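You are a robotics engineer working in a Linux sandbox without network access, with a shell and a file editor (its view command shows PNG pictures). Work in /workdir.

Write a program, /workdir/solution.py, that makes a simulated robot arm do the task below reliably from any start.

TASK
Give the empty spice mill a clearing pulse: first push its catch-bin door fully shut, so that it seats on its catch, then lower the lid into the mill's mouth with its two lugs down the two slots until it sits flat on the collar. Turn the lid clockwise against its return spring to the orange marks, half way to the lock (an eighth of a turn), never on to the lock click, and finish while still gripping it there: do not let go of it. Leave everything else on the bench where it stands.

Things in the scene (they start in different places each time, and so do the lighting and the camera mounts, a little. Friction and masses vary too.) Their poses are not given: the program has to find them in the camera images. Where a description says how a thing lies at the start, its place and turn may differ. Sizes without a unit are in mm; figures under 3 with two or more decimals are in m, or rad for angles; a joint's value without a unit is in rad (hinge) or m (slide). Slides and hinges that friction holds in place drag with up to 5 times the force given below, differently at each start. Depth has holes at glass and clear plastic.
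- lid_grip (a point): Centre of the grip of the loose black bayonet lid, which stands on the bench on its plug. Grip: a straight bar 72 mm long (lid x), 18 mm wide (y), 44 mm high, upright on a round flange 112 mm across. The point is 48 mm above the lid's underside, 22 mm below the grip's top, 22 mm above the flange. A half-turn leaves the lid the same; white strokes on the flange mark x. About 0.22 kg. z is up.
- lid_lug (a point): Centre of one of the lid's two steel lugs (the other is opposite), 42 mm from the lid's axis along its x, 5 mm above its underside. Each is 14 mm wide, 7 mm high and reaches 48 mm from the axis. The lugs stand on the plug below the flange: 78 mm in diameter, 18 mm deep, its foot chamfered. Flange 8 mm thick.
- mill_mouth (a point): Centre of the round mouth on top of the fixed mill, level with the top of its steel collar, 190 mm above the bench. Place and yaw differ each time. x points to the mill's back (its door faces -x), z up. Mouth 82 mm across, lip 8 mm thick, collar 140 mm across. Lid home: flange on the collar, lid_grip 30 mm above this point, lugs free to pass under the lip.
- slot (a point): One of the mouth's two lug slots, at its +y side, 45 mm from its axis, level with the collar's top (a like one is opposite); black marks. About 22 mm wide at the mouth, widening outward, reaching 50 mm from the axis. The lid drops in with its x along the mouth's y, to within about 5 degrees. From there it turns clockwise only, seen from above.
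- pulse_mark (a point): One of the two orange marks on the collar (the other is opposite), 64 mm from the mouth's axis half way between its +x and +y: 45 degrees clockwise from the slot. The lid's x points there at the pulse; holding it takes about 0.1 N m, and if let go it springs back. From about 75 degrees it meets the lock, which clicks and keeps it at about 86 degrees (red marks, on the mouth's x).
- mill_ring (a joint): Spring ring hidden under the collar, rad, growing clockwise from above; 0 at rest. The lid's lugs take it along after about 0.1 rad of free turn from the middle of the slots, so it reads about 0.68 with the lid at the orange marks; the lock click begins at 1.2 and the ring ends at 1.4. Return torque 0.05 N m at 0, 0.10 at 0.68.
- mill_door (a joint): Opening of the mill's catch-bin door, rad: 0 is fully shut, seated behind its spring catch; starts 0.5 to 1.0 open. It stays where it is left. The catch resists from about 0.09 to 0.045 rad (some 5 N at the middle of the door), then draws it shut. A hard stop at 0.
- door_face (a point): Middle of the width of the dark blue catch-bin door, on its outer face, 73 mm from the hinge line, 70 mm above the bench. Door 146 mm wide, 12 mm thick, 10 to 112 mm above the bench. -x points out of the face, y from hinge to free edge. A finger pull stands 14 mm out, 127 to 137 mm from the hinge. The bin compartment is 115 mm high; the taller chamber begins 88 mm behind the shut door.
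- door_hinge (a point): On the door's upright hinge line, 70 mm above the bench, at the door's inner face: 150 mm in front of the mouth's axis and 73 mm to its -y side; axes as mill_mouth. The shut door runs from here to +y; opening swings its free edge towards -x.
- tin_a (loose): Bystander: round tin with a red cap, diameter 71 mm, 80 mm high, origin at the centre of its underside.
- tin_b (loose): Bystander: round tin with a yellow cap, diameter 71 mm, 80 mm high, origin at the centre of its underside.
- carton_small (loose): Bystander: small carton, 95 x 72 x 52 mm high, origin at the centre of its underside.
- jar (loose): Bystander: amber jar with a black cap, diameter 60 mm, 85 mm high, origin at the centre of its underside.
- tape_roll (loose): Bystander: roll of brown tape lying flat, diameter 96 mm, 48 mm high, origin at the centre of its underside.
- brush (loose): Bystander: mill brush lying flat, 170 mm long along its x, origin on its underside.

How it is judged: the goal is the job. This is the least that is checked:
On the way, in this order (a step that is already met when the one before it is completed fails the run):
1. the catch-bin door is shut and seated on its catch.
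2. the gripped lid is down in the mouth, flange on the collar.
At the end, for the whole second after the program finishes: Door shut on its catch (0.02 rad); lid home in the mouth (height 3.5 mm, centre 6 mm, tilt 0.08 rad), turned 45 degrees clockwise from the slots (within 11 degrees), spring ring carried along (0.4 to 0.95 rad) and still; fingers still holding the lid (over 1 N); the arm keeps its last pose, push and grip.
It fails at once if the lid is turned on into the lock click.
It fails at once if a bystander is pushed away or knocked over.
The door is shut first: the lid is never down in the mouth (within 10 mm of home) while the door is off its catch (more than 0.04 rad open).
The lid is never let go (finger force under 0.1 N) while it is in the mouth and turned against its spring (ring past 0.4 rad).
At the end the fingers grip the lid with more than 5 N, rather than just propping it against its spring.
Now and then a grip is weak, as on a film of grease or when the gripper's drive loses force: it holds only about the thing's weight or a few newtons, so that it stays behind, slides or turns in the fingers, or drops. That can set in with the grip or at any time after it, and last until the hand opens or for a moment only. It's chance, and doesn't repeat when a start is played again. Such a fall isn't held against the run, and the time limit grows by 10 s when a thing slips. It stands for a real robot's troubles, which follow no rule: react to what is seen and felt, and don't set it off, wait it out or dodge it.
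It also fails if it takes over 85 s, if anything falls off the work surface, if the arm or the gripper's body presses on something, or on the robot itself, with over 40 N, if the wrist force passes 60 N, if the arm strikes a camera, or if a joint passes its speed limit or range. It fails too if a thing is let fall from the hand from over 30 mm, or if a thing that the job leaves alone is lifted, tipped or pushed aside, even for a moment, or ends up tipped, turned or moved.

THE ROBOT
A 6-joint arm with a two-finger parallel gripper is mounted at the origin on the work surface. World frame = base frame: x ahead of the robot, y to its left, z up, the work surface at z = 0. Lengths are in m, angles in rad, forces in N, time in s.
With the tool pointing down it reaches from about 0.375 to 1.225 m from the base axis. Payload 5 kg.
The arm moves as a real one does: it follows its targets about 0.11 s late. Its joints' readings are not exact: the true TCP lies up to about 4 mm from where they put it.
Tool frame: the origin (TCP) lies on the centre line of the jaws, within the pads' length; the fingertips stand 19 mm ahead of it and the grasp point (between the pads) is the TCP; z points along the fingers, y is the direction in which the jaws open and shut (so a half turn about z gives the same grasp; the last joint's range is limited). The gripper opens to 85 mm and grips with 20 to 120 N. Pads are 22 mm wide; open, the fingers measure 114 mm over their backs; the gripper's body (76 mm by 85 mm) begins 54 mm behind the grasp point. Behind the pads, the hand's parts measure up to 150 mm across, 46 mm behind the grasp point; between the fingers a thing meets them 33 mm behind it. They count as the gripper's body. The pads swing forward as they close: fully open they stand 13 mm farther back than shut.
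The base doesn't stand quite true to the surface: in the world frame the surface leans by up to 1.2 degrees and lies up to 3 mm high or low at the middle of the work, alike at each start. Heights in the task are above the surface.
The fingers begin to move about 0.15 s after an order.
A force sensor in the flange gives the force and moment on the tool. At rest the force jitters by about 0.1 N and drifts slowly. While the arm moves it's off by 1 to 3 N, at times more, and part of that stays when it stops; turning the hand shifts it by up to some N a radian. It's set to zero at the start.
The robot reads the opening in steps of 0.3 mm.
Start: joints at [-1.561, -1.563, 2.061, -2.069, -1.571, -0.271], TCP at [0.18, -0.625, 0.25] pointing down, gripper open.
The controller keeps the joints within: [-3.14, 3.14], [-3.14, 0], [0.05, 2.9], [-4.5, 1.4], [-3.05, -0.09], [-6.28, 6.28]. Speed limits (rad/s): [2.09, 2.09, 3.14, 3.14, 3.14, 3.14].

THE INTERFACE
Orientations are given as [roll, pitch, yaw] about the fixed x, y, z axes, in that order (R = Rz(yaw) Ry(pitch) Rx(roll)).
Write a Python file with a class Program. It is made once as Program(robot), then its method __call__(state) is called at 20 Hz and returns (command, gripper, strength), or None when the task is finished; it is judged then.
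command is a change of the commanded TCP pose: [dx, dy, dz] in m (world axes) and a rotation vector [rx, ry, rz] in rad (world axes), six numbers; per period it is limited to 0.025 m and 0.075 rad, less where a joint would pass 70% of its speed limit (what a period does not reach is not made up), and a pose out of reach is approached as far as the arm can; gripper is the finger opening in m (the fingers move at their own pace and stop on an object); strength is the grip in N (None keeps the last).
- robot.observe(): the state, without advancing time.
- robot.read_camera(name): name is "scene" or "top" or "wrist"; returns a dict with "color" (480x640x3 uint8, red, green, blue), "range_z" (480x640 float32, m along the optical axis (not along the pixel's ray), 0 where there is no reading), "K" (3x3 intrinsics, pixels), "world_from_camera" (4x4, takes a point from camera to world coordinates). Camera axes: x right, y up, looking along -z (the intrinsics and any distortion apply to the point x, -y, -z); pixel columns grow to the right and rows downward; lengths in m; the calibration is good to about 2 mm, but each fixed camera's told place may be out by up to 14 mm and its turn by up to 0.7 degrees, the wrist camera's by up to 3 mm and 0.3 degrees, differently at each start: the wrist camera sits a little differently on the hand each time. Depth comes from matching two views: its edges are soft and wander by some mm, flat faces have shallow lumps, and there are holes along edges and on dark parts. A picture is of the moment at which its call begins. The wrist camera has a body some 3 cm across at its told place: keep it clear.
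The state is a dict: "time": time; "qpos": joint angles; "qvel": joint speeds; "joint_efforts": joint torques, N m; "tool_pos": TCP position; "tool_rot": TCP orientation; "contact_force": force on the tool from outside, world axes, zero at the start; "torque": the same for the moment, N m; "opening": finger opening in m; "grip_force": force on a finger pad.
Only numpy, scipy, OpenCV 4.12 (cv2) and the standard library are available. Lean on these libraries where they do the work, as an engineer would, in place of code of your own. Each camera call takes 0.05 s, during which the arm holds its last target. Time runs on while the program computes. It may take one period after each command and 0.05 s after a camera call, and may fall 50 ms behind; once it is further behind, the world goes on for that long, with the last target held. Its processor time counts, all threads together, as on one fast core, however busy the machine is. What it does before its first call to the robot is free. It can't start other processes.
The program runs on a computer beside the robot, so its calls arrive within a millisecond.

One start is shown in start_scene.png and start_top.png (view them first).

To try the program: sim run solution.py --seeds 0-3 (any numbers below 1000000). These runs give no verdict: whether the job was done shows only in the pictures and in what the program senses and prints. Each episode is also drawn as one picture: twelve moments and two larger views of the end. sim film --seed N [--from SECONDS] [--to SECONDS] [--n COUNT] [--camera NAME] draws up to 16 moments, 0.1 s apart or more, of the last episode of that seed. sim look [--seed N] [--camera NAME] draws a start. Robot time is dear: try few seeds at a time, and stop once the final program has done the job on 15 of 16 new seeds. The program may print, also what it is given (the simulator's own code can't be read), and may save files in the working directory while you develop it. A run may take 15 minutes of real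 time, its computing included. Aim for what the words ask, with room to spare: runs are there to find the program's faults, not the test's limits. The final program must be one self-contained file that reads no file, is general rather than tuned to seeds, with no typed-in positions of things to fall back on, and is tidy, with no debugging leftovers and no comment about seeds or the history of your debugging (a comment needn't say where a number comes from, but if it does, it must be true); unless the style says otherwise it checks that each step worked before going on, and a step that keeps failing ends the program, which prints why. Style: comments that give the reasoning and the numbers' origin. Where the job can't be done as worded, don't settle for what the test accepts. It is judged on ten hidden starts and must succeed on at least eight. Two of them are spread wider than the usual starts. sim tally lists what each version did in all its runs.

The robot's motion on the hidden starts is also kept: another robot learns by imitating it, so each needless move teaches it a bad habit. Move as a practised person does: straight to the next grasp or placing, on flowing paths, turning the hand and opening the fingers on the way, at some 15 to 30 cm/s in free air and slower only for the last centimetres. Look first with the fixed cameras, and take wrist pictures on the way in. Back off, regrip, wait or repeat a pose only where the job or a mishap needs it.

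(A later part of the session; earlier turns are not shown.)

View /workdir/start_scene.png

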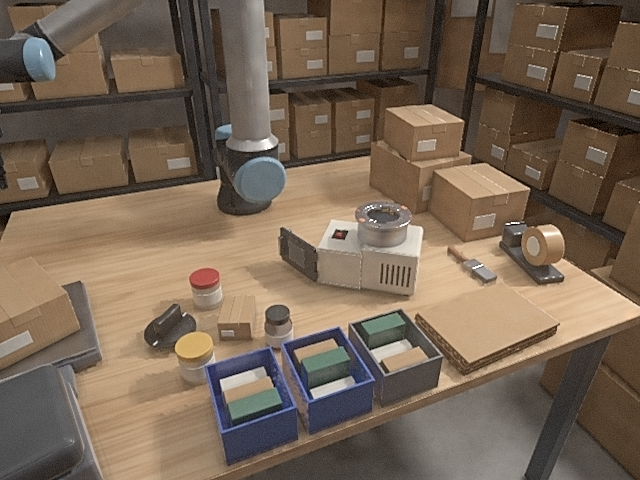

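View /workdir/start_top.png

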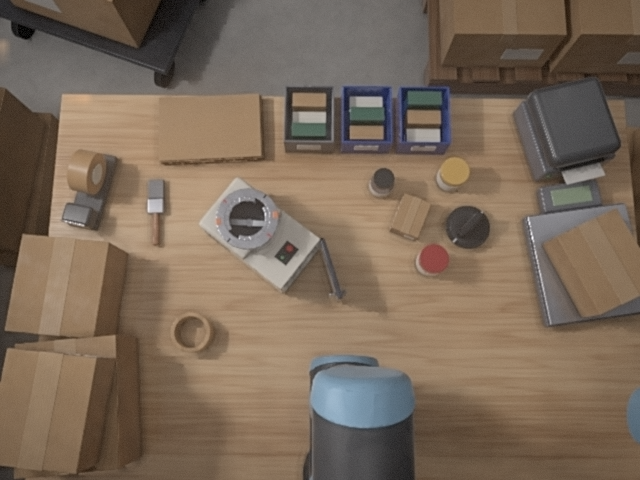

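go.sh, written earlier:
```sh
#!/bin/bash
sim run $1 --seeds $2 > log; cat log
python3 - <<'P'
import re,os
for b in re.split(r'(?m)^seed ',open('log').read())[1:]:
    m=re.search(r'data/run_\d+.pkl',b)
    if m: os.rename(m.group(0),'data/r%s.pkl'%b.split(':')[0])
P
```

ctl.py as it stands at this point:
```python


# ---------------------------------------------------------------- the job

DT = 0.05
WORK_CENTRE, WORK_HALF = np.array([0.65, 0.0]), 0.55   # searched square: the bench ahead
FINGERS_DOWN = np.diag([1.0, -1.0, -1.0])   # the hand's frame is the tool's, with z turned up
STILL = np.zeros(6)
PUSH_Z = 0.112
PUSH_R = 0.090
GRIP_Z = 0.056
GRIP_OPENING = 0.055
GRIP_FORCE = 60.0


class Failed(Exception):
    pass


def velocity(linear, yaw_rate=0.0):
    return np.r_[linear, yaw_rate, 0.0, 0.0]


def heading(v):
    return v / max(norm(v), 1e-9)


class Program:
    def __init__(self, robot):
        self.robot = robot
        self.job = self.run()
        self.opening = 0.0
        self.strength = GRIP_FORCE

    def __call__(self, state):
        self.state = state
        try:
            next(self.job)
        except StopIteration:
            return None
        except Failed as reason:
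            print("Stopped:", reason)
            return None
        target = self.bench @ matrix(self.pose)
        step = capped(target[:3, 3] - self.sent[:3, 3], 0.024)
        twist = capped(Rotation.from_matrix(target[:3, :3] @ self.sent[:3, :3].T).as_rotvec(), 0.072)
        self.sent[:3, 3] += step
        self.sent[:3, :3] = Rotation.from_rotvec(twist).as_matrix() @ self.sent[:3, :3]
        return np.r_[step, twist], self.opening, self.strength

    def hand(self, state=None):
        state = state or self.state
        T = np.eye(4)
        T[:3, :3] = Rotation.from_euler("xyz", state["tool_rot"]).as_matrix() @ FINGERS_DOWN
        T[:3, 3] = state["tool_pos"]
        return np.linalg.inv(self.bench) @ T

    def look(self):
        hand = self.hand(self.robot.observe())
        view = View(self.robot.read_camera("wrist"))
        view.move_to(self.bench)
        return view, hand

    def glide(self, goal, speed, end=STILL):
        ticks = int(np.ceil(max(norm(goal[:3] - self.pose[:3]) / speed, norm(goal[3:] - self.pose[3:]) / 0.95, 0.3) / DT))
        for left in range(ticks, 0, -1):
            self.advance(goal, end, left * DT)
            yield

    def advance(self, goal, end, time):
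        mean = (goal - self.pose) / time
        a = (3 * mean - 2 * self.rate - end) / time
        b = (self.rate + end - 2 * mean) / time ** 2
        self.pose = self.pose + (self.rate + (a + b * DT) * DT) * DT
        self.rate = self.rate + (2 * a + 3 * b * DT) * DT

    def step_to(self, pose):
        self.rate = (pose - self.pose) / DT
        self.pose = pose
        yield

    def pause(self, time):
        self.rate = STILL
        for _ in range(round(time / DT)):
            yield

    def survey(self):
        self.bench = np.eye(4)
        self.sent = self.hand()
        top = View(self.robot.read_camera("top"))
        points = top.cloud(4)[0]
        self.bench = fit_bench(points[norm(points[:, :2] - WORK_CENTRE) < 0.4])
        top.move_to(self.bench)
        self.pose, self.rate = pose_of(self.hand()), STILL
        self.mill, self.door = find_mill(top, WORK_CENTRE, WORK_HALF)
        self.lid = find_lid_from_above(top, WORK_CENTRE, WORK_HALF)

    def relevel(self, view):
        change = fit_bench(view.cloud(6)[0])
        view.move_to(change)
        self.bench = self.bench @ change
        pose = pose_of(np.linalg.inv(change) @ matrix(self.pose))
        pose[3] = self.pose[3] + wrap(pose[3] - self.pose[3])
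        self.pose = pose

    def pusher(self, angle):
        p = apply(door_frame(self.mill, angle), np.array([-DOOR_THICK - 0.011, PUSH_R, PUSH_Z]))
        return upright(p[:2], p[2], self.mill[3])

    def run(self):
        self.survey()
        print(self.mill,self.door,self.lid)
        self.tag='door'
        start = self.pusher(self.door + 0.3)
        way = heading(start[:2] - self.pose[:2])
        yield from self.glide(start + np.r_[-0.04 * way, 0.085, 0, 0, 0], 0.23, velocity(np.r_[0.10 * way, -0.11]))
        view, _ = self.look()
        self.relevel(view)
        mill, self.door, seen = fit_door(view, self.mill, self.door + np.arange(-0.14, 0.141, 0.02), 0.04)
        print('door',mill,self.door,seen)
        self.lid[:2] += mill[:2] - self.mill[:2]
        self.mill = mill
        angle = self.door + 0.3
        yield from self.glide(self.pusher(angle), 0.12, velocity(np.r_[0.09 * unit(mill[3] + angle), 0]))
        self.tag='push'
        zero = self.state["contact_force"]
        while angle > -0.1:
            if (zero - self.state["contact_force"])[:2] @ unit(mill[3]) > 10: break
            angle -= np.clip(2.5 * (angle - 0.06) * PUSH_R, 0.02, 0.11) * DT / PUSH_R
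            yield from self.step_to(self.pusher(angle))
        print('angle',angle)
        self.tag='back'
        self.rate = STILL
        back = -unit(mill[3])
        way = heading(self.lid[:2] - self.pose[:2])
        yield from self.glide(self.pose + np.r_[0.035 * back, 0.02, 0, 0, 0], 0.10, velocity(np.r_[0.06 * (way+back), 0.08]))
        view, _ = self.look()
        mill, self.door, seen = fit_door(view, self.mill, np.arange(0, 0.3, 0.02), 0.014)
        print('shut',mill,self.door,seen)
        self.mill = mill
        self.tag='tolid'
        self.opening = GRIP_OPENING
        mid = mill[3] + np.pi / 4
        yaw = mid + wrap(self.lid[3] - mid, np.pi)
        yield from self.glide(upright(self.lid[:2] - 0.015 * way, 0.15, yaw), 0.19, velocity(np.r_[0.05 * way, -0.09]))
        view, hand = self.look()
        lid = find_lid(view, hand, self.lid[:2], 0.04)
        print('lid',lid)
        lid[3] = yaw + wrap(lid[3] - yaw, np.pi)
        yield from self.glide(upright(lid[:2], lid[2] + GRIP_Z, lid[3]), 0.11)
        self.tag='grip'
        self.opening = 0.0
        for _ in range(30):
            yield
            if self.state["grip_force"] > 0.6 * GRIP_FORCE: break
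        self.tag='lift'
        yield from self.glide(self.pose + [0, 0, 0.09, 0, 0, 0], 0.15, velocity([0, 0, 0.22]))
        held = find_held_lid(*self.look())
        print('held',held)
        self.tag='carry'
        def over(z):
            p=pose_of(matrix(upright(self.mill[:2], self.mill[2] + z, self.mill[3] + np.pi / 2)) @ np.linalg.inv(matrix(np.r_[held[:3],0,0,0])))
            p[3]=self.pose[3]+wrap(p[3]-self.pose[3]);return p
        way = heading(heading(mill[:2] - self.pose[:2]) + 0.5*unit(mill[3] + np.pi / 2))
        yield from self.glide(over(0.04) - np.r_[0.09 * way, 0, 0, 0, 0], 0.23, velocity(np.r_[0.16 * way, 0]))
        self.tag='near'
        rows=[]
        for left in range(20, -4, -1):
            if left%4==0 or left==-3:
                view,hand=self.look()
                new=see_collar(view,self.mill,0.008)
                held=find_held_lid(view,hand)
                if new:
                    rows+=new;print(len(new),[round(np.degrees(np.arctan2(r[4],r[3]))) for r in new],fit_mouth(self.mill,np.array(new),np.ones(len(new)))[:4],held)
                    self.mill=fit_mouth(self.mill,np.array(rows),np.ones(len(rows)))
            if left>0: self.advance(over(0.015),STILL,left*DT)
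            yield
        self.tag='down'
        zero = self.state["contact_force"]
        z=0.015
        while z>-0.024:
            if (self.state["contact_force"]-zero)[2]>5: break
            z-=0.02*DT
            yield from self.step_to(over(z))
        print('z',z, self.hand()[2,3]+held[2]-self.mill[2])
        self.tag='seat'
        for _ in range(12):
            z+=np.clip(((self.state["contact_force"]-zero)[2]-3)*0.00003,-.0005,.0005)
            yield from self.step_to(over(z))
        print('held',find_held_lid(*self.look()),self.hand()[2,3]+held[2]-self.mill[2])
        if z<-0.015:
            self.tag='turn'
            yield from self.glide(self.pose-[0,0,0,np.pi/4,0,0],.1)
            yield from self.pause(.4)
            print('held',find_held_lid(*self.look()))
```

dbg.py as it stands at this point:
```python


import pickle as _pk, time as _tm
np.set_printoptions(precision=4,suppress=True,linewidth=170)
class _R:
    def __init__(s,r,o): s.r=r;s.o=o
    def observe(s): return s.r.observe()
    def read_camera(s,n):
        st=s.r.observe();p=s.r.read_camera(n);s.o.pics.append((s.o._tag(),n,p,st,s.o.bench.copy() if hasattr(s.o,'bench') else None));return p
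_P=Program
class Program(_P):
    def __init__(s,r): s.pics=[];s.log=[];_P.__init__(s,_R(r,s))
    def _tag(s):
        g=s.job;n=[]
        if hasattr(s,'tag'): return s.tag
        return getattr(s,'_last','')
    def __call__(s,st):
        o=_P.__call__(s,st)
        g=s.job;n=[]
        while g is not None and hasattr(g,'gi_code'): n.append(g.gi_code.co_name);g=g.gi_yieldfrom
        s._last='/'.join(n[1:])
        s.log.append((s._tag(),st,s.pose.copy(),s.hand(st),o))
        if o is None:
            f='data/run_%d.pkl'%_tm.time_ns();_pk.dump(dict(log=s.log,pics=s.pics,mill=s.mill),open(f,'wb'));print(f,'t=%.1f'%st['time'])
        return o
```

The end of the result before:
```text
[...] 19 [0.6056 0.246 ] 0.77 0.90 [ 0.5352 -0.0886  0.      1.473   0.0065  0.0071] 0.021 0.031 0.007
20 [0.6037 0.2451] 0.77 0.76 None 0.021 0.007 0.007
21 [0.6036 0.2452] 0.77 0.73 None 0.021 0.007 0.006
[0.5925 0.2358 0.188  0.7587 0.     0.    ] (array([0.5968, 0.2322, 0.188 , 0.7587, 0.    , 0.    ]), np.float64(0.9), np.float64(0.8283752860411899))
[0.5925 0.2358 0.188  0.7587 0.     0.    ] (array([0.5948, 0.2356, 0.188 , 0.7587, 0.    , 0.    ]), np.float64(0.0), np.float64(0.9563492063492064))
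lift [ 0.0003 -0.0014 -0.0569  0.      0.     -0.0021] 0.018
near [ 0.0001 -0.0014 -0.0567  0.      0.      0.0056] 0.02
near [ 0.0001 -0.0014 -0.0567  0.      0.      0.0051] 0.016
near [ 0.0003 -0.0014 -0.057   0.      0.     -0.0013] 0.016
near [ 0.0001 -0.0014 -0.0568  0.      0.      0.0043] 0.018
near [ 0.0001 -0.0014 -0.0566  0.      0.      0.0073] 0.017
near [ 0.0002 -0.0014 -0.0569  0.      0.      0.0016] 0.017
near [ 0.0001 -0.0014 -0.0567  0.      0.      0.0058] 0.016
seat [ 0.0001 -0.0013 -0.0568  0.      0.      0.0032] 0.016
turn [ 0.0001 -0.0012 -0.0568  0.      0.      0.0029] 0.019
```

```bash
cd /workdir; cat > ctl.py <<'E'


# ---------------------------------------------------------------- the job

DT = 0.05
STILL = np.zeros(6)
FINGERS_DOWN = np.diag([1.0, -1.0, -1.0])   # the hand's frame is the tool's with z turned up
WORK_CENTRE, WORK_HALF = np.array([0.65, 0.0]), 0.55   # square searched: the bench within reach
TURN_RATE = 0.95      # mean rad/s; a glide peaks at 1.5 times that, just under 0.075 rad a period

# Fingertips (19 mm past the TCP) at 93 mm: on the 112 mm door, over the tallest loose thing (85).
PUSH_Z = 0.112
PUSH_R = 0.090        # from the hinge: a long lever, yet clear of the finger pull at 127 mm
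PUSH_LEAD = 0.3       # rad by which the push starts short of the door: 27 mm
PUSH_FORCE = 10.0     # the catch takes about 5 N, so this much is the hard stop
PAD_HALF_WIDTH = 0.011

GRIP_Z = 0.056        # TCP over the lid's underside: fingertips 6 mm over the dome
GRIP_OPENING = 0.055  # 18 mm to spare on each side of the bar, fingers' backs within the flange
GRIP_FORCE = 60.0
WEAK_GRIP = 15.0      # pad force under which the drive has failed; it is never set under 20 N

HOVER = 0.008         # lid's underside over the collar where the slow descent starts
SEAT_FORCE = 4.0      # well over the 1 N by which the reading wanders during the descent
PULSE = np.pi / 4
JAM_TORQUE = 1.0      # N m; spring and friction take about 0.2
TRIES = 4


class Failed(Exception):
    """A step keeps failing: the job ends."""


class Slipped(Exception):
    """The lid is no longer in the hand, and has to be found and picked up again."""


def velocity(xy, z):
    return np.r_[xy, z, 0.0, 0.0, 0.0]


def heading(v):
    return v / max(norm(v), 1e-9)


class Program:
    """The job is a generator that yields once a period, having set pose, opening and strength."""

    def __init__(self, robot):
        self.robot = robot
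        self.state = None
        self.bench = np.eye(4)      # world from bench frame
        self.sent = None            # commanded hand frame so far, in the world
        self.pose = None            # hand pose wanted now, and its rate of change
        self.rate = STILL
        self.opening, self.strength = 0.0, GRIP_FORCE   # the door is pushed with shut fingers
        self.mill = None            # pose of the mouth
        self.door = None            # angle of the door
        self.lid = None             # pose of the lid where it last stood
        self.held = None            # pose of the lid in the hand
        self.sightings = []         # (row from see_collar, hand pose it was seen from)
        self.job = self.run()

    def __call__(self, state):
        self.state = state
        try:
            next(self.job)
        except StopIteration:
            return None
        except Failed as reason:
            print("Stopped:", reason)
            return None
        # Steps stay inside the controller's limits, so that their sum is the commanded pose.
        target = self.bench @ matrix(self.pose)
        step = capped(target[:3, 3] - self.sent[:3, 3], 0.024)
        twist = Rotation.from_matrix(target[:3, :3] @ self.sent[:3, :3].T).as_rotvec()
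        twist = capped(twist, 0.074)
        self.sent[:3, 3] += step
        self.sent[:3, :3] = Rotation.from_rotvec(twist).as_matrix() @ self.sent[:3, :3]
        return np.r_[step, twist], self.opening, self.strength

    def run(self):
        self.survey()
        yield from self.shut_door()
        for _ in range(TRIES):
            try:
                yield from self.pick_lid()
                if not self.is_home(self.lid):      # a dropped lid may have fallen into place
                    yield from self.lift_lid()
                    yield from self.carry_lid()
                    yield from self.seat_lid()
                yield from self.pulse()
                print("Door shut; lid held at the orange marks.")
                return
            except Slipped as reason:
                print("Picking the lid up again:", reason)
                yield from self.search_for_lid()
        raise Failed("the lid keeps slipping")

    # ------------------------------------------------------------ senses

    def hand(self, state=None):
        """Where the hand is, as a matrix; it trails the commanded pose by over 0.1 s."""
        state = state or self.state
        T = np.eye(4)
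        T[:3, :3] = Rotation.from_euler("xyz", state["tool_rot"]).as_matrix() @ FINGERS_DOWN
        T[:3, 3] = state["tool_pos"]
        return np.linalg.inv(self.bench) @ T

    def look(self):
        """A wrist picture and the hand's frame at that moment."""
        hand = self.hand(self.robot.observe())
        view = View(self.robot.read_camera("wrist"))
        view.move_to(self.bench)
        return view, hand

    def look_from(self, camera):
        """A fixed camera's picture, levelled by the bench as it sees it, and that bench frame."""
        view = View(self.robot.read_camera(camera))
        points = view.cloud(4)[0]
        bench = fit_bench(points[norm(points[:, :2] - WORK_CENTRE) < 0.4])
        view.move_to(bench)
        return view, bench

    def force(self):
        """Turning the hand shifts this reading by many N: only changes in one move mean much."""
        return self.state["contact_force"]

    def has_lid(self):
        return self.state["opening"] > 0.012        # the bar is 18 mm wide

    def grips_well(self):
        """The pads press hard, and lie flat on the bar: askew by 6 degrees it reads 2 mm more."""
        return self.state["grip_force"] > WEAK_GRIP and 0.015 < self.state["opening"] < 0.020

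    def see_held_lid(self):
        """Measure the lid in the hand anew; returns the picture and the hand's frame."""
        view, hand = self.look()
        held = find_held_lid(view, hand)
        if held is None:
            raise Slipped("it is not seen in the hand")
        if abs(held[5]) < 0.025:                    # lumps in the depth fake up to 0.015 rad
            held[5] = 0.0
        self.held = held
        return view, hand

    def has_slid(self):
        return abs(self.held[2] + GRIP_Z) > 0.005 or abs(self.held[5]) > 0.05

    def lid_in(self, hand):
        return pose_of(hand @ matrix(self.held))

    def is_home(self, lid):
        """Flange on the collar. With 2 mm of error the lugs would just meet the lip."""
        return (abs(lid[2] - (self.mill[2] - PLUG_DEPTH)) < 0.002
                and norm(lid[:2] - self.mill[:2]) < 0.010)

    # ------------------------------------------------------------ motion

    def advance(self, goal, end, time):
        """One period along the cubic that reaches the goal at rate `end` in the given time."""
        mean = (goal - self.pose) / time
        a = (3 * mean - 2 * self.rate - end) / time
        b = (self.rate + end - 2 * mean) / time ** 2
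        self.pose = self.pose + (self.rate + (a + b * DT) * DT) * DT
        self.rate = self.rate + (2 * a + 3 * b * DT) * DT

    def periods(self, goal, speed):
        gap = goal - self.pose
        return int(np.ceil(max(norm(gap[:3]) / speed, norm(gap[3:]) / TURN_RATE, 0.25) / DT))

    def glide(self, goal, speed, end=STILL):
        """Move to the goal at a mean speed. Each glide takes up the last one's final rate."""
        for left in range(self.periods(goal, speed), 0, -1):
            self.advance(goal, end, left * DT)
            yield

    def step_to(self, pose):
        self.pose, self.rate = pose, (pose - self.pose) / DT
        yield

    def pause(self, time):
        self.rate = STILL
        for _ in range(round(time / DT)):
            yield

    def brake(self):
        yield from self.glide(self.pose + 0.12 * self.rate, 1.0)

    def holding(self, move):
        """Run a move for as long as the lid stays between the fingers."""
        for _ in move:
            yield
            if not self.has_lid():
                raise Slipped("it left the fingers")

    def near_yaw(self, pose):
        """The same pose with its yaw counted on from the hand's, without a jump of a full turn."""
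        pose[3] = self.pose[3] + wrap(pose[3] - self.pose[3])
        return pose

    # ------------------------------------------------------------ the door

    def survey(self):
        self.sent = self.hand()
        top, self.bench = self.look_from("top")
        self.pose = pose_of(self.hand())
        mill = find_mill(top, WORK_CENTRE, WORK_HALF)
        self.lid = find_lid_from_above(top, WORK_CENTRE, WORK_HALF)
        if mill is None or self.lid is None:
            raise Failed("the top camera does not show both mill and lid")
        self.mill, self.door = mill

    def level_by(self, view):
        """Take the bench frame from a wrist picture, which shares the arm's own errors."""
        change = fit_bench(view.cloud(6)[0])
        view.move_to(change)
        self.bench = self.bench @ change
        self.pose = self.near_yaw(pose_of(np.linalg.inv(change) @ matrix(self.pose)))

    def see_door(self, view, spread, search):
        angles = np.arange(max(self.door - spread, 0), self.door + spread, 0.02)
        mill, door, seen = fit_door(view, self.mill, angles, search)
        if seen > 0.35:
            self.mill, self.door = mill, door
        return seen > 0.35

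    def pusher(self, angle):
        """Hand pose with the pads' edges on the door at this angle, camera towards the mill."""
        spot = np.array([-DOOR_THICK - PAD_HALF_WIDTH, PUSH_R, PUSH_Z])
        return upright(apply(door_frame(self.mill, angle), spot)[:2], PUSH_Z, self.mill[3])

    def shut_door(self):
        # Swoop in from the start's height, with a look at the door while still well over it.
        start = self.pusher(self.door + PUSH_LEAD)
        way = heading(start[:2] - self.pose[:2])
        yield from self.glide(start + velocity(-0.03 * way, 0.085), 0.23, velocity(0.09 * way, -0.11))
        view, _ = self.look()
        self.level_by(view)
        coarse = self.mill
        if not self.see_door(view, 0.16, 0.044):
            yield from self.glide(start + velocity(0.03 * way, 0.130), 0.15)
            if not self.see_door(self.look()[0], 0.4, 0.060):
                raise Failed("the wrist camera does not find the door")
        self.lid[:2] += self.mill[:2] - coarse[:2]      # the top camera is as far out there

        for _ in range(TRIES):
            stopped = yield from self.push_door()
            # Draw back and up, already bearing towards the lid, and look at the door on the way.
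            back = -unit(self.mill[3])
            onward = back + heading(self.lid[:2] - self.pose[:2])
            yield from self.glide(self.pose + velocity(0.035 * back, 0.018), 0.10,
                                  velocity(0.06 * onward, 0.05))
            self.door = 0.0
            # A door that is not on its catch stands at least 0.045 rad open.
            if self.see_door(self.look()[0], 0.4, 0.014) and self.door < 0.045 and stopped:
                return
        raise Failed("the door does not seat on its catch")

    def push_door(self):
        """Follow the door's arc until it stops the fingers; says whether it did."""
        angle = self.door + PUSH_LEAD
        yield from self.glide(self.pusher(angle), 0.12, velocity(0.09 * unit(self.mill[3] + angle), 0))
        free, looked = self.force(), False
        while angle > -0.12:                            # 11 mm past the expected stop
            if (free - self.force())[:2] @ unit(self.mill[3]) > PUSH_FORCE:
                self.pose, self.rate = self.near_yaw(pose_of(self.hand())), STILL
                return True
            if angle < 0.25 and not looked:
                # The bin's front is in view by now, which tells best where the stop will be.
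                looked, self.door = True, min(self.door, angle + 0.1)
                self.see_door(self.look()[0], 0.2, 0.014)
                offset = self.pose[:2] - self.pusher(angle)[:2]
                angle -= offset @ unit(self.mill[3] + angle) / PUSH_R
            # The stop is stiff (some 25 N/mm) and the arm late: creep over the last millimetres.
            speed = np.clip(4.0 * (angle * PUSH_R - 0.002), 0.012, 0.11)
            step = self.pusher(angle - speed * DT / PUSH_R) - self.pusher(angle)
            angle -= speed * DT / PUSH_R
            yield from self.step_to(self.pose + step)
        return False

    # ------------------------------------------------------------ fetching the lid

    def grasp_pose(self, above=0.0):
        """Hand on the lid's axis. Of the two yaws, the one between the door's and the slots'."""
        pose = pose_of(matrix(self.lid) @ matrix(upright([0, 0], GRIP_Z + above, 0)))
        between = self.mill[3] + np.pi / 4
        if self.is_home(self.lid) or norm(pose[:2] - self.pose[:2]) < 0.04:
            between = self.pose[3]                      # nearly there: keep to the choice made
        pose[3] = between + wrap(pose[3] - between, np.pi)
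        return pose

    def pick_lid(self):
        self.opening = GRIP_OPENING
        over = self.grasp_pose(above=0.095)             # the whole lid shows between the fingers
        way = heading(over[:2] - self.pose[:2])
        if norm(over[:2] - self.pose[:2]) > 0.08:
            yield from self.glide(over - velocity(0.012 * way, 0), 0.20, velocity(0.05 * way, -0.08))
        elif norm(over[:2] - self.pose[:2]) > 0.02 or abs(over[3] - self.pose[3]) > 0.2:
            yield from self.glide(over, 0.15, velocity([0, 0], -0.05))
        elif self.pose[2] > over[2] + 0.02:
            yield from self.glide(over, 0.20, velocity([0, 0], -0.10))
        if not self.see_loose_lid(self.lid[:2], 0.04):
            raise Slipped("it is not where it was expected")
        yield from self.glide(self.grasp_pose(), 0.12)
        yield from self.grip()

    def see_loose_lid(self, centre, half):
        lid = find_lid(*self.look(), self.mill, centre, half)
        if lid is not None:
            if norm(lid[4:]) < 0.03:                    # standing flat, but for depth noise
                lid[4:] = 0
            self.lid = lid
        return lid is not None

    def grip(self):
        """Close on the bar; a grip that comes out weak is opened and made again."""
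        for _ in range(TRIES):
            self.opening, self.strength = 0.0, GRIP_FORCE
            for _ in range(round(1.2 / DT)):            # closing takes about half of this
                yield from self.pause(DT)
                if not self.has_lid():
                    raise Slipped("the fingers closed on nothing")
                if self.grips_well() and self.state["grip_force"] > GRIP_FORCE / 2:
                    self.held = upright([0, 0], -GRIP_Z, 0)
                    return
            yield from self.release()
        raise Failed("the fingers get no firm grip on the lid")

    def release(self):
        self.opening = GRIP_OPENING
        for _ in range(round(1.0 / DT)):
            yield from self.pause(DT)
            if self.state["opening"] > 0.035:
                return

    def regrip(self, lid):
        """Take a fresh grip on the lid, which rests on something at the given pose."""
        print("Renewing a weak or slipped grip.")
        self.lid = lid
        yield from self.release()
        yield from self.glide(self.grasp_pose(), 0.08)
        yield from self.grip()

    def lift_lid(self):
        # Straight up until past the bystanders' tops; beside the mill, until past its collar.
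        distance = norm(self.lid[:2] - self.mill[:2])
        clear = np.interp(distance, [0.24, 0.32], [self.mill[2] + 0.025, 0.090])
        rise = max(clear - self.lid[2], 0.035)
        onward = np.interp(distance, [0.24, 0.32], [0.03, 0.22])
        for _ in range(TRIES):
            rest = self.pose
            yield from self.holding(self.glide(rest + velocity([0, 0], rise), 0.15,
                                               velocity([0, 0], onward)))
            self.see_held_lid()
            if self.grips_well() and not self.has_slid():
                return
            # The grip won't last the trip: put the lid back while its place is still below.
            yield from self.holding(self.brake())
            self.see_held_lid()
            down = rest.copy()
            down[2] -= self.held[2] + GRIP_Z
            yield from self.holding(self.glide(down + velocity([0, 0], 0.008), 0.15,
                                               velocity([0, 0], -0.02)))
            yield from self.holding(self.lower(down[2], down[2] - 0.003))
            yield from self.regrip(self.lid)
        raise Failed("the lid keeps slipping as it is lifted")

    def search_for_lid(self):
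        """Find a lost lid: under the hand, else from higher up, else with the fixed cameras."""
        spot = self.hand()[:2, 3]
        self.opening = GRIP_OPENING
        yield from self.brake()
        yield from self.release()
        if self.see_loose_lid(spot, 0.12):
            return yield_nothing()
        yield from self.glide(upright(self.pose[:2], 0.36, self.pose[3]), 0.20)
        if self.see_loose_lid(spot, 0.25):
            return
        for camera in ("top", "scene"):
            lid = find_lid_from_above(self.look_from(camera)[0], WORK_CENTRE, WORK_HALF)
            if lid is not None:
                yield from self.glide(upright(lid[:2], 0.32, self.pose[3]), 0.20)
                if self.see_loose_lid(lid[:2], 0.08):
                    return
        raise Failed("the lid is out of sight, or no longer stands grip up")

    # ------------------------------------------------------------ the mouth

    def over_mouth(self, height, turned=0.0):
        """Hand pose that holds the lid on the mouth's axis, its underside this high over the
        collar, turned clockwise from the slots.

        Lid and mouth are measured by one camera at one hand yaw, so its mount's error cancels.
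        """
        lid = upright(self.mill[:2], self.mill[2] + height, self.mill[3] + np.pi / 2 - turned)
        return self.near_yaw(pose_of(matrix(lid) @ np.linalg.inv(matrix(self.held))))

    def see_mouth(self):
        """Measure lid and mouth in one picture. Sightings from near this pose count the most."""
        view, hand = self.see_held_lid()
        here = pose_of(hand)
        search = 0.004 if len(self.sightings) > 2 else 0.010
        self.sightings += [(row, here) for row in see_collar(view, self.mill, search)]
        if self.sightings:
            rows, places = map(np.array, zip(*self.sightings))
            away = norm(places[:, :3] - here[:3]) / 0.05 + np.abs(wrap(places[:, 3] - here[3])) / 0.1
            self.mill = fit_mouth(self.mill, rows, 1 / (1 + away))

    def carry_lid(self):
        # Come in with the camera leading, so that it sees the collar past the flange's rim, and
        # 40 mm high, more than the lid can slide and still be held.
        if norm(self.mill[:2] - self.pose[:2]) > 0.16:
            way = heading(heading(self.mill[:2] - self.pose[:2]) + 0.5 * unit(self.mill[3] + np.pi / 2))
            yield from self.holding(self.glide(self.over_mouth(0.040) - velocity(0.075 * way, 0), 0.23,
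                                               velocity(0.15 * way, 0)))
        else:
            yield from self.holding(self.glide(self.over_mouth(0.030), 0.15))
        yield from self.holding(self.home_in())

    def home_in(self):
        """Glide to just over the mouth, re-aiming by a picture every quarter of a second."""
        for left in range(max(self.periods(self.over_mouth(HOVER), 0.095), 9), 0, -1):
            if left % 5 == 4:
                self.see_mouth()
            self.advance(self.over_mouth(HOVER), velocity([0, 0], -0.02), left * DT)
            yield

    def lower(self, expected, limit):
        """Go straight down until the lid rests on something, or the hand reaches the limit."""
        free = self.force()[2]
        while self.pose[2] > limit and self.force()[2] - free < SEAT_FORCE:
            # At 2 cm/s even a surprise stays near 30 N; the expected contact is met slower.
            speed = 0.02 if self.pose[2] > expected + 0.001 else 0.006
            yield from self.step_to(self.pose - velocity([0, 0], speed * DT))
        # Take back the lead that the command has over the arm, leaving a light push.
        self.pose = np.r_[self.pose[:2], self.hand()[2, 3], self.pose[3:]]
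        yield from self.pause(DT)

    def seat_lid(self):
        # If a fresh look doesn't get it in, feel around by the plug's 2 mm of play.
        nudges = [(0, 0), (0, 0), (0.002, 0), (-0.002, 0), (0, 0.002), (0, -0.002)]
        for attempt, nudge in enumerate(nudges):
            if attempt:
                yield from self.holding(self.glide(self.over_mouth(HOVER), 0.06))
                self.see_mouth()
                yield from self.holding(self.glide(self.over_mouth(0.004) + velocity(nudge, 0), 0.02,
                                                   velocity([0, 0], -0.02)))
            home = self.over_mouth(-PLUG_DEPTH)[2]
            yield from self.holding(self.lower(home, home - 0.003))
            _, hand = self.see_held_lid()
            if self.is_home(self.lid_in(hand)):
                return
        raise Failed("the lid does not go down into the mouth")

    def pulse(self):
        for attempt in range(TRIES):
            # The lid may only be let go here, at the slots, where the spring is slack.
            if attempt or self.has_slid() or not self.grips_well():
                lid = self.lid_in(self.hand())
                lid[2:] = self.mill[2] - PLUG_DEPTH, self.mill[3] + np.pi / 2, 0, 0
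                yield from self.regrip(lid)
            slots = self.pose
            if (yield from self.turn_lid(slots)):
                return
            yield from self.glide(slots, 0.1)
            yield from self.pause(0.15)
        raise Failed("the lid cannot be turned to the orange marks and held there")

    def turn_lid(self, slots):
        """Turn an eighth from the slots and check the result; gives up at once on trouble.

        The grip is on the lid's axis, so only the yaw changes. The lock is 30 degrees farther.
        """
        goal = slots.copy()
        goal[3] += wrap(self.mill[3] + np.pi / 2 - PULSE - slots[3], np.pi)
        free = self.state["torque"][2]
        for move in (self.glide(goal, 0.1), self.pause(0.25)):
            for _ in move:
                yield
                if not self.grips_well() or abs(self.state["torque"][2] - free) > JAM_TORQUE:
                    self.rate = STILL
                    return False
        view, hand = self.see_held_lid()
        lid = self.lid_in(hand)
        self.state = self.robot.observe()
        return self.is_home(lid) and self.grips_well()
E
sed -i 's/return yield_nothing()/return/' ctl.py
python3 - <<'E'
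s=open('dbg.py').read()
s=s.replace("    def _tag(s):","""    def see_held_lid(s):
        o=_P.see_held_lid(s);print('  %.2f held'%s.state['time'],s.held[[0,1,2,5]]*1e3,'lid-mill',(s.lid_in(o[1])[:3]-s.mill[:3])*1e3,len(s.sightings),'g %.0f'%s.state['grip_force']);return o
    def see_door(s,*a):
        m=s.mill;o=_P.see_door(s,*a);print('  %.2f door'%s.state['time'],o,round(s.door,2),(s.mill-m)[:2]*1e3);return o
    def see_loose_lid(s,*a):
        m=s.lid;o=_P.see_loose_lid(s,*a);print('  %.2f lid'%s.state['time'],o,s.lid,(s.lid-m)[:2]*1e3);return o
    def _tag(s):""").replace("precision=4","precision=3")
open('dbg.py','w').write(s)
E
cat perc.py ctl.py dbg.py > dev.py; ./go.sh dev.py 1-6
```

```text
seed 1: ran (16.25 s, 0.1 s of it while the program computed)
  peaks (forces smoothed over 0.04 s; joint_speed as a share of its limit): {'wrist_N': 14.44, 'joint_speed': 0.56}
  printed:
      3.40 door True 0.65 [  5.043 -19.013]
      4.75 door True 0.29 [ 1.417 -0.17 ]
      6.30 door True 0.0 [0.823 2.965]
      7.50 lid True [ 0.539 -0.119  0.     2.26   0.     0.   ] [ 5.167 -0.954]
      9.40 held [ -0.613   1.236 -56.768   0.   ] lid-mill [ -44.267 -412.286 -123.657] 0 g 59
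      11.30 held [ -0.289   1.263 -56.938   0.   ] lid-mill [ 17.941 -58.569  38.515] 0 g 59
      11.60 held [ -0.251   1.272 -56.94    0.   ] lid-mill [  9.196 -25.855  31.926] 3 g 59
      11.90 held [ -0.334   1.276 -56.75    0.   ] lid-mill [ 2.996 -7.919 19.734] 6 g 59
      13.75 held [ -0.313   1.303 -56.856   0.   ] lid-mill [ -0.035  -0.019 -18.521] 8 g 60
      14.90 held [ -0.569   1.34  -56.986   0.   ] lid-mill [ -0.866   0.193 -18.584] 8 g 59
    Door shut; lid held at the orange marks.
    data/run_1799224361027618894.pkl t=14.9
seed 2: ran (16.65 s, 0.1 s of it while the program computed)
  peaks (forces smoothed over 0.04 s; joint_speed as a share of its limit): {'wrist_N': 22.05, 'joint_speed': 0.43}
  printed:
      3.10 door True 0.79 [-14.712  -2.562]
      4.70 door True 0.34 [-1.206  0.805]
      6.30 door True 0.0 [1.518 1.557]
      7.65 lid True [ 0.603 -0.081  0.001 -2.57   0.     0.   ] [0.724 0.861]
      9.55 held [  0.401  -1.033 -56.012   0.   ] lid-mill [  37.324 -318.225 -122.395] 0 g 59
      11.70 held [  0.512  -1.175 -56.129   0.   ] lid-mill [ 20.276 -57.756  38.592] 0 g 59
      12.00 held [  0.447  -1.179 -56.016   0.   ] lid-mill [  9.27  -30.214  31.225] 4 g 59
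      12.30 held [  0.496  -1.178 -56.09    0.   ] lid-mill [ 2.89  -9.767 19.242] 7 g 59
      14.15 held [  0.65   -1.092 -56.071   0.   ] lid-mill [ -0.149   0.043 -18.314] 9 g 60
      15.30 held [  0.459  -0.898 -56.181   0.   ] lid-mill [  0.094  -0.804 -18.425] 9 g 60
    Door shut; lid held at the orange marks.
    data/run_1799224363498137711.pkl t=15.3
seed 3: ran (16.2 s, 0.15 s of it while the program computed)
  peaks (forces smoothed over 0.04 s; joint_speed as a share of its limit): {'wrist_N': 16.24, 'joint_speed': 0.44}
  printed:
      3.05 door True 0.54 [ 1.848 15.121]
      4.50 door True 0.3 [-3.088  0.117]
      5.90 door True 0.0 [1.278 2.561]
      7.50 lid True [ 0.678 -0.144  0.002  2.331  0.     0.   ] [ 0.536 -2.227]
      9.40 held [ -0.442  -0.644 -55.918   0.   ] lid-mill [ 123.33  -377.746 -122.611] 0 g 59
      11.20 held [ -0.388  -0.612 -55.885   0.   ] lid-mill [ 32.064 -52.308  38.776] 0 g 59
      11.50 held [ -0.255  -0.618 -55.944   0.   ] lid-mill [ 18.191 -25.666  31.455] 4 g 59
      11.80 held [ -0.279  -0.611 -55.942   0.   ] lid-mill [ 6.194 -8.191 19.367] 7 g 59
      13.65 held [ -0.246  -0.559 -55.894   0.   ] lid-mill [  0.047  -0.034 -18.219] 9 g 60
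      14.80 held [ -0.409  -0.574 -55.937   0.   ] lid-mill [  0.209  -0.635 -18.151] 9 g 59
    Door shut; lid held at the orange marks.
    data/run_1799224361041658884.pkl t=14.8
seed 4: ran (17.35 s, 0.1 s of it while the program computed)
  peaks (forces smoothed over 0.04 s; joint_speed as a share of its limit): {'wrist_N': 22.49, 'joint_speed': 0.56}
  printed:
      3.25 door True 0.8 [8.595 0.739]
      4.70 door True 0.31 [-3.032  1.072]
      6.00 door True 0.0 [1.663 1.317]
      8.15 lid True [ 0.563 -0.265  0.002  2.849  0.     0.   ] [7.211 3.159]
      10.05 held [  0.017  -0.537 -56.352   0.   ] lid-mill [ -53.918 -520.088 -123.05 ] 0 g 59
      12.40 held [ -0.104  -0.557 -56.284   0.   ] lid-mill [ 11.161 -60.513  38.809] 0 g 59
      12.70 held [ -0.053  -0.547 -56.395   0.   ] lid-mill [  9.688 -31.02   31.255] 4 g 59
      13.00 held [ -0.052  -0.55  -56.36    0.   ] lid-mill [  3.656 -10.065  19.248] 7 g 59
      14.85 held [  0.01   -0.454 -56.371   0.   ] lid-mill [ -0.12   -0.038 -18.403] 9 g 60
      16.00 held [  0.046  -0.477 -56.469   0.   ] lid-mill [  0.203  -0.288 -18.358] 9 g 59
    Door shut; lid held at the orange marks.
    data/run_1799224361795914763.pkl t=16.0
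seed 5: ran (17.11 s, 0.06 s of it while the program computed)
  peaks (forces smoothed over 0.04 s; joint_speed as a share of its limit): {'wrist_N': 14.78, 'joint_speed': 0.43}
  printed:
      3.31 door True 0.52 [4.031 4.281]
      4.71 door True 0.28 [-2.198  1.349]
      5.91 door True 0.0 [1.309 1.662]
      7.86 lid True [ 0.514 -0.264  0.002 -2.523  0.     0.   ] [ 9.806 -1.838]
      9.76 held [  0.046  -1.51  -55.44    0.   ] lid-mill [ -93.649 -544.161 -122.13 ] 0 g 59
      12.21 held [  0.307  -1.683 -55.769   0.   ] lid-mill [  9.83  -60.35   38.405] 0 g 59
      12.51 held [  0.125  -1.681 -55.53    0.   ] lid-mill [ 10.057 -32.079  30.857] 4 g 59
      12.81 held [  0.185  -1.662 -55.542   0.   ] lid-mill [  3.896 -10.484  19.087] 7 g 59
      14.61 held [  0.066  -1.653 -55.562   0.   ] lid-mill [  0.22   -0.074 -17.922] 9 g 60
      15.76 held [  0.093  -1.607 -55.492   0.   ] lid-mill [  1.002  -1.115 -17.574] 9 g 59
    Door shut; lid held at the orange marks.
    data/run_1799224372552665667.pkl t=15.8
seed 6: ran (16.81 s, 0.06 s of it while the program computed)
  peaks (forces smoothed over 0.04 s; joint_speed as a share of its limit): {'wrist_N': 22.27, 'joint_speed': 0.43}
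  printed:
      3.01 door True 0.99 [ 8.097 10.927]
      4.81 door True 0.25 [-5.089 -1.182]
      6.11 door True 0.0 [1.404 1.616]
      7.76 lid True [ 0.48  -0.247  0.001  1.458  0.     0.   ] [-3.298 -1.787]
      9.66 held [ -0.002  -1.471 -55.762   0.   ] lid-mill [-105.182 -490.026 -122.55 ] 0 g 59
      11.91 held [  0.095  -1.609 -55.933   0.   ] lid-mill [  9.123 -60.596  38.538] 0 g 59
      12.21 held [  0.049  -1.589 -55.8     0.   ] lid-mill [  6.15  -30.878  31.726] 3 g 59
      12.51 held [  0.128  -1.594 -55.958   0.   ] lid-mill [ 2.159 -9.906 19.319] 6 g 59
      14.31 held [  0.029  -1.55  -55.855   0.   ] lid-mill [  0.179  -0.1   -17.849] 8 g 60
      15.46 held [  0.003  -1.337 -55.984   0.   ] lid-mill [  0.411  -1.222 -17.94 ] 8 g 60
    Door shut; lid held at the orange marks.
    data/run_1799224372624229028.pkl t=15.5
seed 1 drawn, picture: /workdir/pics/film_26_1.png
seed 2 drawn, picture: /workdir/pics/film_26_2.png
seed 3 drawn, picture: /workdir/pics/film_26_3.png
seed 4 drawn, picture: /workdir/pics/film_26_4.png
seed 5 drawn, picture: /workdir/pics/film_26_5.png
seed 6 drawn, picture: /workdir/pics/film_26_6.png
6 run
```

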